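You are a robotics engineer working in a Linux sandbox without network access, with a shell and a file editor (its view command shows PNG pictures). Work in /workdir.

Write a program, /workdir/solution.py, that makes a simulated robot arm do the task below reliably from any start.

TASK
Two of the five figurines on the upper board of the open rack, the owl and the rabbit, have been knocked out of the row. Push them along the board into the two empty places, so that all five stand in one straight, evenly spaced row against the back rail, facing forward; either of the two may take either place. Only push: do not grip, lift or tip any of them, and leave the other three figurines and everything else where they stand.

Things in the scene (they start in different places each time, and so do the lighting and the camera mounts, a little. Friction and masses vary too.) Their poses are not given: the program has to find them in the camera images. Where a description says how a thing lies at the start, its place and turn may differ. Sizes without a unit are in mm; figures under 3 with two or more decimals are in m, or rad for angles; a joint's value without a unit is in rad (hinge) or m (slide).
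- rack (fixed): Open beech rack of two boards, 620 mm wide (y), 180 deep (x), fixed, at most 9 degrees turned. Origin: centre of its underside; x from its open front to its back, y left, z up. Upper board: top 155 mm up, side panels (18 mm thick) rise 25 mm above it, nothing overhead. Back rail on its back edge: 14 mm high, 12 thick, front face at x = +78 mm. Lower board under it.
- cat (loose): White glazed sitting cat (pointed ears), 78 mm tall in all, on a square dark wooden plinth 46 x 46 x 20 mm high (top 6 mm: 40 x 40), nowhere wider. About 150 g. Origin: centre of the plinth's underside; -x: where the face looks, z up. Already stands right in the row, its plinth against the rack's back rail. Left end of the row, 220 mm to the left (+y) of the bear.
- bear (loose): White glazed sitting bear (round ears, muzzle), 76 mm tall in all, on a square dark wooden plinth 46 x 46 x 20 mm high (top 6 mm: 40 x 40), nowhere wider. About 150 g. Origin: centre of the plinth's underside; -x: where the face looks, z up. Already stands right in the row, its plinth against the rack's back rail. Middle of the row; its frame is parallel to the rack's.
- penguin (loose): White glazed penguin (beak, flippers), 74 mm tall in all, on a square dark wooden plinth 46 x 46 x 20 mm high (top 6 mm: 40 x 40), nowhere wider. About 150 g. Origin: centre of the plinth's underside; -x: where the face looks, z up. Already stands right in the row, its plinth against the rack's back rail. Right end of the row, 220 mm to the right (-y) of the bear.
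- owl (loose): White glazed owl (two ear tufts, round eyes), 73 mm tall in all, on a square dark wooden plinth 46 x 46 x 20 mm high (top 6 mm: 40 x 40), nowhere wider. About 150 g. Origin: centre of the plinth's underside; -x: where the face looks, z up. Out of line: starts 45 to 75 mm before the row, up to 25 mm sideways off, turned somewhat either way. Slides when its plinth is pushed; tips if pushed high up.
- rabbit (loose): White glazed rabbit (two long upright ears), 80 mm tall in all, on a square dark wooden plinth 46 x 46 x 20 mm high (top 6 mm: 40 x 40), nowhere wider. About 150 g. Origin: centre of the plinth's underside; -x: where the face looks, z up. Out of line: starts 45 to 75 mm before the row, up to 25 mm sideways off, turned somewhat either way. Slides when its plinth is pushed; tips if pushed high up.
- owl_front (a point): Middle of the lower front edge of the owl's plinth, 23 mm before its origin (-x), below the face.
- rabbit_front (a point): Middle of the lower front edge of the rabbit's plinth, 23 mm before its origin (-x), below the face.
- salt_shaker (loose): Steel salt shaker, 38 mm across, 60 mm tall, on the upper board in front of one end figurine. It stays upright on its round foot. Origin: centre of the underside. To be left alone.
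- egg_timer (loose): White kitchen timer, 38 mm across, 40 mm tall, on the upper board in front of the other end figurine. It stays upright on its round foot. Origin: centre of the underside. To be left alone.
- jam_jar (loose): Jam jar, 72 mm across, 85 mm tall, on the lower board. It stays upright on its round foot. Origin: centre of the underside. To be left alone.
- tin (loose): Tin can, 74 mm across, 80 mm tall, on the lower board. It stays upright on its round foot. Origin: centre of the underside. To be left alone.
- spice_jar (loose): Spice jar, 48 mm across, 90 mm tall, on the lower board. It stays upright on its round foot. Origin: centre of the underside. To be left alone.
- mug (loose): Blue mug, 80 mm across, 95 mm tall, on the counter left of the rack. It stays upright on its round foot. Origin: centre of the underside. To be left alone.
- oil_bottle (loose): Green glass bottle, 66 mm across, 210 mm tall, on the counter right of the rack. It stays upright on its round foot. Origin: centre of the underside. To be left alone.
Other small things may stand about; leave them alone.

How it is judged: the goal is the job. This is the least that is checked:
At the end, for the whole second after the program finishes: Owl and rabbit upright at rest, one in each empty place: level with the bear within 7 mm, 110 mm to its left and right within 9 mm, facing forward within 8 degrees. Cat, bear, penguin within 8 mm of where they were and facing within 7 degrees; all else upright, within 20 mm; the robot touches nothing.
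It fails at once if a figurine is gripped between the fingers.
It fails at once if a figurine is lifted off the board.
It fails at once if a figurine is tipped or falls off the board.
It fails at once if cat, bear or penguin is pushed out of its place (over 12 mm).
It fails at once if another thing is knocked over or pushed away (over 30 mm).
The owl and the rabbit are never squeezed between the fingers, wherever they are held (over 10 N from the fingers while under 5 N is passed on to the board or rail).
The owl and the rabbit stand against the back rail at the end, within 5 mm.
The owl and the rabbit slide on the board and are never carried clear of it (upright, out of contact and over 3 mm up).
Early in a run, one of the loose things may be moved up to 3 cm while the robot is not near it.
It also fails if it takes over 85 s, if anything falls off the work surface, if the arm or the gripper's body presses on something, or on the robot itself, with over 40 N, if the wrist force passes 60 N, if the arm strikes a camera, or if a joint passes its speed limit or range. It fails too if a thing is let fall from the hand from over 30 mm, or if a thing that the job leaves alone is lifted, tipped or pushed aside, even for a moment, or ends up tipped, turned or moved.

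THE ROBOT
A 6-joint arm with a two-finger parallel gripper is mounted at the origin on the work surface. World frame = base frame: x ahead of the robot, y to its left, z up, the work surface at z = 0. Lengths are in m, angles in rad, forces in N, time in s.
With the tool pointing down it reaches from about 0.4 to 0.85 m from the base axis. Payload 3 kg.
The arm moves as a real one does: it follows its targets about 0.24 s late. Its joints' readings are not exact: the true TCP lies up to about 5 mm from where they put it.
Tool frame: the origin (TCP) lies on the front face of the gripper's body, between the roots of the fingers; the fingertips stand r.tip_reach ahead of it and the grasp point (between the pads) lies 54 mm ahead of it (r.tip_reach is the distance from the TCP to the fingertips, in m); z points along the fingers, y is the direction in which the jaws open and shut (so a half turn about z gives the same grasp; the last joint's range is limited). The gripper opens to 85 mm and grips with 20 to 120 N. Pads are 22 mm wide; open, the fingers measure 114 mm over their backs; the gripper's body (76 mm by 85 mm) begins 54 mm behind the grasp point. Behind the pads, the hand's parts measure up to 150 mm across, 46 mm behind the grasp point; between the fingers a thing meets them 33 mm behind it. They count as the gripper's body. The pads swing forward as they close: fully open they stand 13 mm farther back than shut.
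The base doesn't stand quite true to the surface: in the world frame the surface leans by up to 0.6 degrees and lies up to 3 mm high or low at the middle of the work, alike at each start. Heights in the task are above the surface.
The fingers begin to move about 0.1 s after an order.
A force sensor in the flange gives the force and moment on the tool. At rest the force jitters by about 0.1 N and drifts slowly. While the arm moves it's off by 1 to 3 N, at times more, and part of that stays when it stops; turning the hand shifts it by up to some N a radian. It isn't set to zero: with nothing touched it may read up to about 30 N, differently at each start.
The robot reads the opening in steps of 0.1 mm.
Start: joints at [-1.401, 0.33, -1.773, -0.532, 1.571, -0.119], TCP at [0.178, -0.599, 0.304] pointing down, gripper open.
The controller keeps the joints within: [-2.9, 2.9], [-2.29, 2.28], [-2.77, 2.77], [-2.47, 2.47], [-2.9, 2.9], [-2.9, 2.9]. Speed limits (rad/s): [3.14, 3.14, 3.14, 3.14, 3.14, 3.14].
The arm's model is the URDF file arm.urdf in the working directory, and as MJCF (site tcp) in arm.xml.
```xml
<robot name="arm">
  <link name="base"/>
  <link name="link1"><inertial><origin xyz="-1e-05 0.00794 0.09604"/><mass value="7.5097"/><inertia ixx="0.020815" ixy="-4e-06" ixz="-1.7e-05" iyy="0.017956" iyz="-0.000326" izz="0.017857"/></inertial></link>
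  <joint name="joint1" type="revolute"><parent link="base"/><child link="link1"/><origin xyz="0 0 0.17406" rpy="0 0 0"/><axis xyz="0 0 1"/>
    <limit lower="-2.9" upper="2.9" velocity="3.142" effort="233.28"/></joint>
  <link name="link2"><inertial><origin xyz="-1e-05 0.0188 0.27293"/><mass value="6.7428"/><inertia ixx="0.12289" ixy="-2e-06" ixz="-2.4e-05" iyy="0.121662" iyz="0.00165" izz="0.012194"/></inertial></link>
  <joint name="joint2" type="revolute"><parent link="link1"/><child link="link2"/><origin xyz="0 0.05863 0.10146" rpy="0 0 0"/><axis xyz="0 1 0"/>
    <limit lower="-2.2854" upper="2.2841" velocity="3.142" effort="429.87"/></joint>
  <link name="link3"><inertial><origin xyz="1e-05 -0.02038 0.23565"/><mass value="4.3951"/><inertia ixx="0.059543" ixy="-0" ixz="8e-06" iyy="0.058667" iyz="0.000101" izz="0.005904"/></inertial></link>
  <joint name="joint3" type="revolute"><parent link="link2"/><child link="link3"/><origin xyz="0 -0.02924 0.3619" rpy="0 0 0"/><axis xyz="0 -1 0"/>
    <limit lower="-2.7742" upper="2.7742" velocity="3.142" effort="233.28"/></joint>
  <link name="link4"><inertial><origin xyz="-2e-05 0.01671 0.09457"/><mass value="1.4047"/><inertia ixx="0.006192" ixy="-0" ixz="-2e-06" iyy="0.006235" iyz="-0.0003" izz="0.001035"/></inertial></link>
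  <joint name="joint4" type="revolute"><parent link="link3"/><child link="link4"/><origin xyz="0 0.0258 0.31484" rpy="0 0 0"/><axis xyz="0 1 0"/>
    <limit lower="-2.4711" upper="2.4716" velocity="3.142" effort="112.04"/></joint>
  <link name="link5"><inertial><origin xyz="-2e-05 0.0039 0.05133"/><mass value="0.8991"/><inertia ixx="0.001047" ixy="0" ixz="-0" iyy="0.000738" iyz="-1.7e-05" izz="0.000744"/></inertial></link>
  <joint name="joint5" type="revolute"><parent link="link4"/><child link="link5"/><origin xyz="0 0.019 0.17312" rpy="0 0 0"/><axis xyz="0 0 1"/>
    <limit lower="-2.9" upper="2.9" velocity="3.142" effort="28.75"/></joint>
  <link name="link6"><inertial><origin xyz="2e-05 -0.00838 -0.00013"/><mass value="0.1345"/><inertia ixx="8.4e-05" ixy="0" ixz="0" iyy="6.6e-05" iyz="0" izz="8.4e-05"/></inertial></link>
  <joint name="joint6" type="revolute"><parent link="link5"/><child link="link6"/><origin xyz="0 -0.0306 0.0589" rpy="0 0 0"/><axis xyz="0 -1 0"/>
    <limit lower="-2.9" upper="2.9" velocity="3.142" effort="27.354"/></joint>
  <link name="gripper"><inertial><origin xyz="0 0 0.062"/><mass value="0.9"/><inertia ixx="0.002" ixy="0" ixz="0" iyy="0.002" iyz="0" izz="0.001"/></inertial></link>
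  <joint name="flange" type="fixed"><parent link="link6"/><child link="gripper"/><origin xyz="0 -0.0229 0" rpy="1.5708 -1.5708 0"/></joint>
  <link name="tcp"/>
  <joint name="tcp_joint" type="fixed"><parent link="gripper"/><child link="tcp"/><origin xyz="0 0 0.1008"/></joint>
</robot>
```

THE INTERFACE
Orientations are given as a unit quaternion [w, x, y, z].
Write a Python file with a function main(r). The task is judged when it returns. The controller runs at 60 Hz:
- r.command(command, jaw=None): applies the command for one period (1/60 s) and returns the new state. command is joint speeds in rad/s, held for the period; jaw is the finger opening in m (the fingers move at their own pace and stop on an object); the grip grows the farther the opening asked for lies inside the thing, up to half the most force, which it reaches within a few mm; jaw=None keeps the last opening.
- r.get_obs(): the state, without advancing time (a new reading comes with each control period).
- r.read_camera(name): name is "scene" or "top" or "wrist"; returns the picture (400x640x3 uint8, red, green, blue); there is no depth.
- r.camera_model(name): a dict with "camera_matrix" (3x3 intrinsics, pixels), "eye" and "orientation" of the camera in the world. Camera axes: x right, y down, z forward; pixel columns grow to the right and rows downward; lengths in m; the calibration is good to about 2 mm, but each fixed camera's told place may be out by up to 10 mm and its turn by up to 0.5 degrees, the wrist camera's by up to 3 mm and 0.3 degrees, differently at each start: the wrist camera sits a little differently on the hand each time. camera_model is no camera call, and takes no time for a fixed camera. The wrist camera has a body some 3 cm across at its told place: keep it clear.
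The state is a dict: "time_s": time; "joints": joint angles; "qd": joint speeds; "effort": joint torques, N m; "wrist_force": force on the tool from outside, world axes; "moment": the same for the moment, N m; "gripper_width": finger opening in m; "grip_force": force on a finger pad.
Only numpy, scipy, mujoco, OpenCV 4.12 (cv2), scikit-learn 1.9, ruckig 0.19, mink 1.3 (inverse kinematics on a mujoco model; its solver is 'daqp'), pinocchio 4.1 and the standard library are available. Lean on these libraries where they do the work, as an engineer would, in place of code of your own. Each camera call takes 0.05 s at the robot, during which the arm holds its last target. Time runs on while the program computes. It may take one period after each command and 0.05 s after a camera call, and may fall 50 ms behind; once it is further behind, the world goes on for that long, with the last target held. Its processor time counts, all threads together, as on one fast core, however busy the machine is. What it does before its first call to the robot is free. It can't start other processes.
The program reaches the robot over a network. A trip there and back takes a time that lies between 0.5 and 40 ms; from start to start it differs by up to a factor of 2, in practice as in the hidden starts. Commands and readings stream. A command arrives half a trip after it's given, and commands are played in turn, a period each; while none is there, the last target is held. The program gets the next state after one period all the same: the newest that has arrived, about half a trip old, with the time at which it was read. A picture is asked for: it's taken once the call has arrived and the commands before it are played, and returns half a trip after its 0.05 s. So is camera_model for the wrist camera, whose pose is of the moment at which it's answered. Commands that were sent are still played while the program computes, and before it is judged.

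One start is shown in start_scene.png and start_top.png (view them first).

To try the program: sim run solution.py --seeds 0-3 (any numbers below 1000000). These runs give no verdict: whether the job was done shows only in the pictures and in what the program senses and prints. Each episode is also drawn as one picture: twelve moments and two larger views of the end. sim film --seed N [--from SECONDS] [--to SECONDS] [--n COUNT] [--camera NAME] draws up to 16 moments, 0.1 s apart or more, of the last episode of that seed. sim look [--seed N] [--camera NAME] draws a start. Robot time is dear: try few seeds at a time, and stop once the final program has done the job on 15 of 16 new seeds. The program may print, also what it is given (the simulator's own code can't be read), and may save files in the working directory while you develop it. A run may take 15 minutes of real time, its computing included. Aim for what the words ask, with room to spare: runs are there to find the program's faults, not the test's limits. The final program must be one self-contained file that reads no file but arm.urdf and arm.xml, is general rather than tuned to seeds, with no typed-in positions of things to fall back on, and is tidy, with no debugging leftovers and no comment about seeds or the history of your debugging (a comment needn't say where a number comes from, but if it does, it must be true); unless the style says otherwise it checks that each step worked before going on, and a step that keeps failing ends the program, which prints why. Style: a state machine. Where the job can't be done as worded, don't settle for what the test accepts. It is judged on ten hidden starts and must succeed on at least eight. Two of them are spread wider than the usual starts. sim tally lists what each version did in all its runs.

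View /workdir/start_scene.png

View /workdir/start_top.png

```bash
cd /workdir; ls -la; cat arm.xml; sim --help; nproc
```

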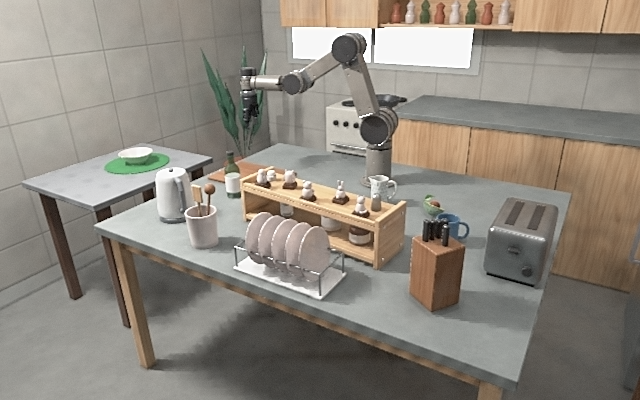

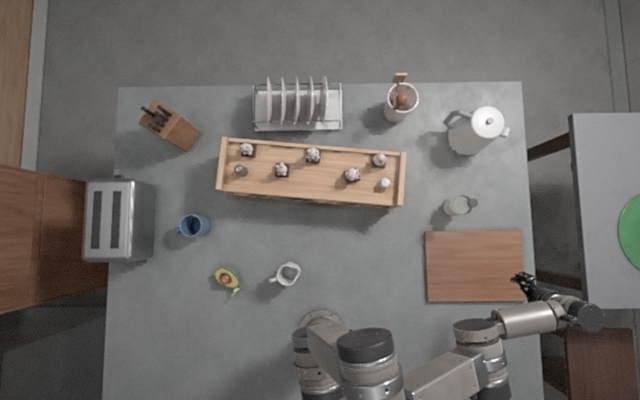

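```text
total 696
drwxr-xr-x  3 agent agent   4096 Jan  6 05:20 .
drwxr-xr-x 23 root  root    4096 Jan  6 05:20 ..
-rw-r--r--  1 agent agent   3056 Jan  1  1970 arm.urdf
-rw-r--r--  1 agent agent   2090 Jan  1  1970 arm.xml
drwxr-xr-x  2 agent agent   4096 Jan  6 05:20 pics
-rw-r--r--  1 agent agent 360884 Jan  1  1970 start_scene.png
-rw-r--r--  1 agent agent 327309 Jan  1  1970 start_top.png
<mujoco model="arm">
  <compiler angle="radian" eulerseq="XYZ"/>
  <worldbody>
    <body name="link1" pos="0 0 0.17406" euler="0 0 0">
      <joint name="joint1" axis="0 0 1" range="-2.9 2.9" armature="1.48"/>
      <inertial pos="-1e-05 0.00794 0.09604" mass="7.5097" fullinertia="0.020815 0.017956 0.017857 -4e-06 -1.7e-05 -0.000326"/>
      <body name="link2" pos="0 0.05863 0.10146" euler="0 0 0">
        <joint name="joint2" axis="0 1 0" range="-2.2854 2.2841" armature="2.89"/>
        <inertial pos="-1e-05 0.0188 0.27293" mass="6.7428" fullinertia="0.12289 0.121662 0.012194 -2e-06 -2.4e-05 0.00165"/>
        <body name="link3" pos="0 -0.02924 0.3619" euler="0 0 0">
          <joint name="joint3" axis="0 -1 0" range="-2.7742 2.7742" armature="1.11"/>
          <inertial pos="1e-05 -0.02038 0.23565" mass="4.3951" fullinertia="0.059543 0.058667 0.005904 -0 8e-06 0.000101"/>
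          <body name="link4" pos="0 0.0258 0.31484" euler="0 0 0">
            <joint name="joint4" axis="0 1 0" range="-2.4711 2.4716" armature="0.72"/>
            <inertial pos="-2e-05 0.01671 0.09457" mass="1.4047" fullinertia="0.006192 0.006235 0.001035 -0 -2e-06 -0.0003"/>
            <body name="link5" pos="0 0.019 0.17312" euler="0 0 0">
              <joint name="joint5" axis="0 0 1" range="-2.9 2.9" armature="0.153"/>
              <inertial pos="-2e-05 0.0039 0.05133" mass="0.8991" fullinertia="0.001047 0.000738 0.000744 0 -0 -1.7e-05"/>
              <body name="link6" pos="0 -0.0306 0.0589" euler="0 0 0">
                <joint name="joint6" axis="0 -1 0" range="-2.9 2.9" armature="0.136"/>
                <inertial pos="2e-05 -0.00838 -0.00013" mass="0.1345" fullinertia="8.4e-05 6.6e-05 8.4e-05 0 0 0"/>
                <body name="gripper" pos="0 -0.0229 0" euler="1.5708 -1.5708 0">
                  <inertial pos="0 0 0.062" mass="0.9" diaginertia="0.002 0.002 0.001"/>
                  <site name="tcp" pos="0 0 0.1008"/>
                </body>
              </body>
            </body>
          </body>
        </body>
      </body>
    </body>
  </worldbody>
</mujoco>usage: sim [-h] {run,look,film,tally} ...

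positional arguments:
  {run,look,film,tally}

options:
  -h, --help            show this help message and exit
4
```

```bash
cd /workdir; sim run --help; sim look --help; sim film --help; for s in 1 2 3; do sim look --seed $s --camera top; done; sim look --seed 1 --camera wrist; ls pics
```

```text
usage: sim run [-h] [--seeds SEEDS] [--film] program

positional arguments:
  program

options:
  -h, --help     show this help message and exit
  --seeds SEEDS
  --film
usage: sim look [-h] [--seed SEED] [--camera CAMERA]

options:
  -h, --help       show this help message and exit
  --seed SEED
  --camera CAMERA
usage: sim film [-h] [--seed SEED] [--from START] [--to STOP] [--n N]
                [--camera CAMERA]

options:
  -h, --help       show this help message and exit
  --seed SEED
  --from START
  --to STOP
  --n N
  --camera CAMERA
picture: /workdir/pics/look_1.png
picture: /workdir/pics/look_2.png
picture: /workdir/pics/look_3.png
picture: /workdir/pics/look_4.png
look_1.png
look_2.png
look_3.png
look_4.png
```

View /workdir/pics/look_1.png

View /workdir/pics/look_2.png

View /workdir/pics/look_3.png

View /workdir/pics/look_4.png

```bash
cd /workdir; mkdir -p dev; cat > dev/p0.py <<'E'
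import numpy as np, cv2
def main(r):
    np.set_printoptions(precision=4,suppress=True)
    print(r.get_obs(), r.tip_reach, [a for a in dir(r) if a[0]!='_'])
    for n in ['scene','top','wrist']:
        print(n, r.camera_model(n))
E
sim run dev/p0.py --seeds 1
```

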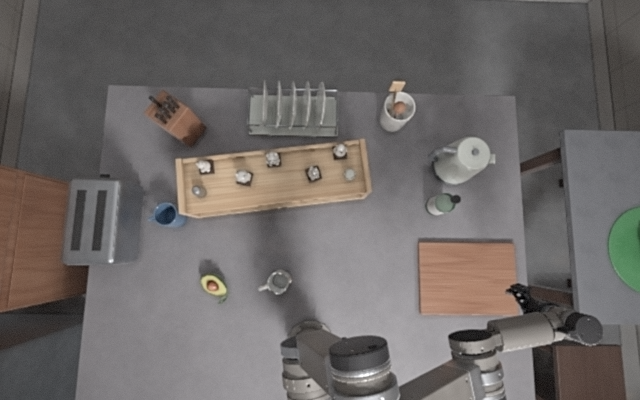

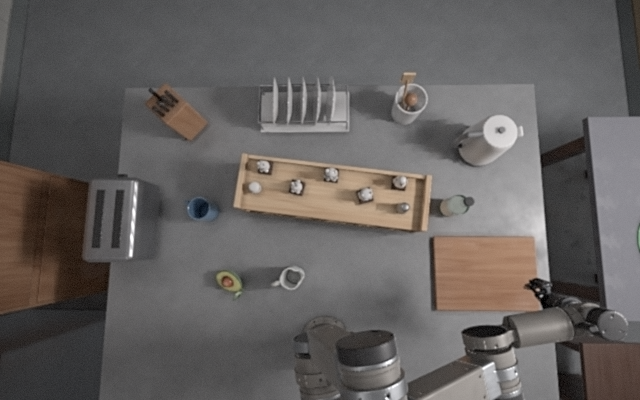

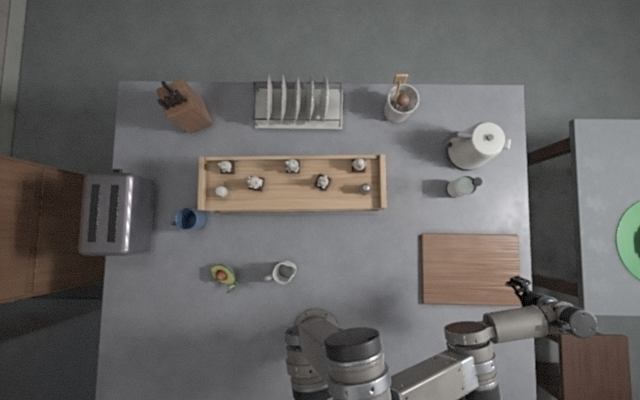

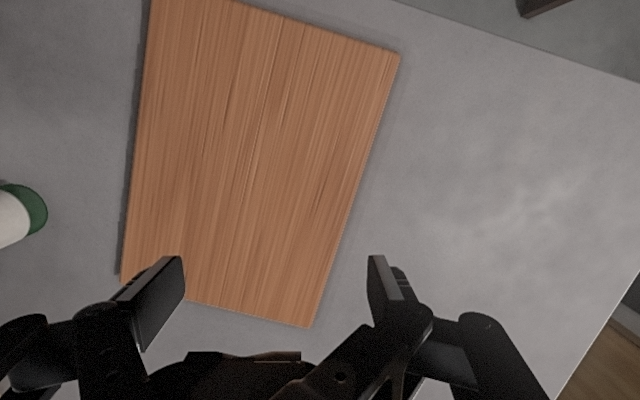

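```text
seed 1: ran (1.31 s)
  peaks (forces smoothed over 0.04 s; joint_speed as a share of its limit): {'wrist_N': 0.02, 'joint_speed': 0.0}
  printed:
    {'time_s': 0.0, 'joints': array([-1.4009,  0.3304, -1.7733, -0.5317,  1.5708, -0.119 ]), 'qd': array([-0.    ,  0.0001, -0.001 ,  0.0001,  0.0008,  0.0011]), 'effort': array([ -0.1449, -49.3281,  28.0348,  -5.6508,   0.0176,   0.0203]), 'wrist_force': array([  2.4575, -15.9578,  -7.2008]), 'moment': array([ 0.0484, -0.0058,  0.048 ]), 'grip_force': 0.0, 'gripper_width': 0.085371} 0.0726 ['MotionError', 'camera_model', 'command', 'get_obs', 'read_camera', 'tip_reach']
    scene {'camera_matrix': array([[457.0492,   0.    , 320.8799],
           [  0.    , 457.0492, 200.7754],
           [  0.    ,   0.    ,   1.    ]]), 'eye': array([1.8591, 0.8509, 0.8238]), 'orientation': array([-0.2518,  0.4055,  0.7368, -0.4788])}
    top {'camera_matrix': array([[334.5114,   0.    , 324.3687],
           [  0.    , 334.5114, 199.6146],
           [  0.    ,   0.    ,   1.    ]]), 'eye': array([ 0.3434, -0.0099,  1.2418]), 'orientation': array([-0.0415,  0.7109, -0.6999,  0.0548])}
    wrist {'camera_matrix': array([[309.2377,   0.    , 318.7741],
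           [  0.    , 309.2377, 199.8806],
           [  0.    ,   0.    ,   1.    ]]), 'eye': array([ 0.1822, -0.6734,  0.3739]), 'orientation': array([-0.0203, -0.1429,  0.9791,  0.1432])}
1 run
```

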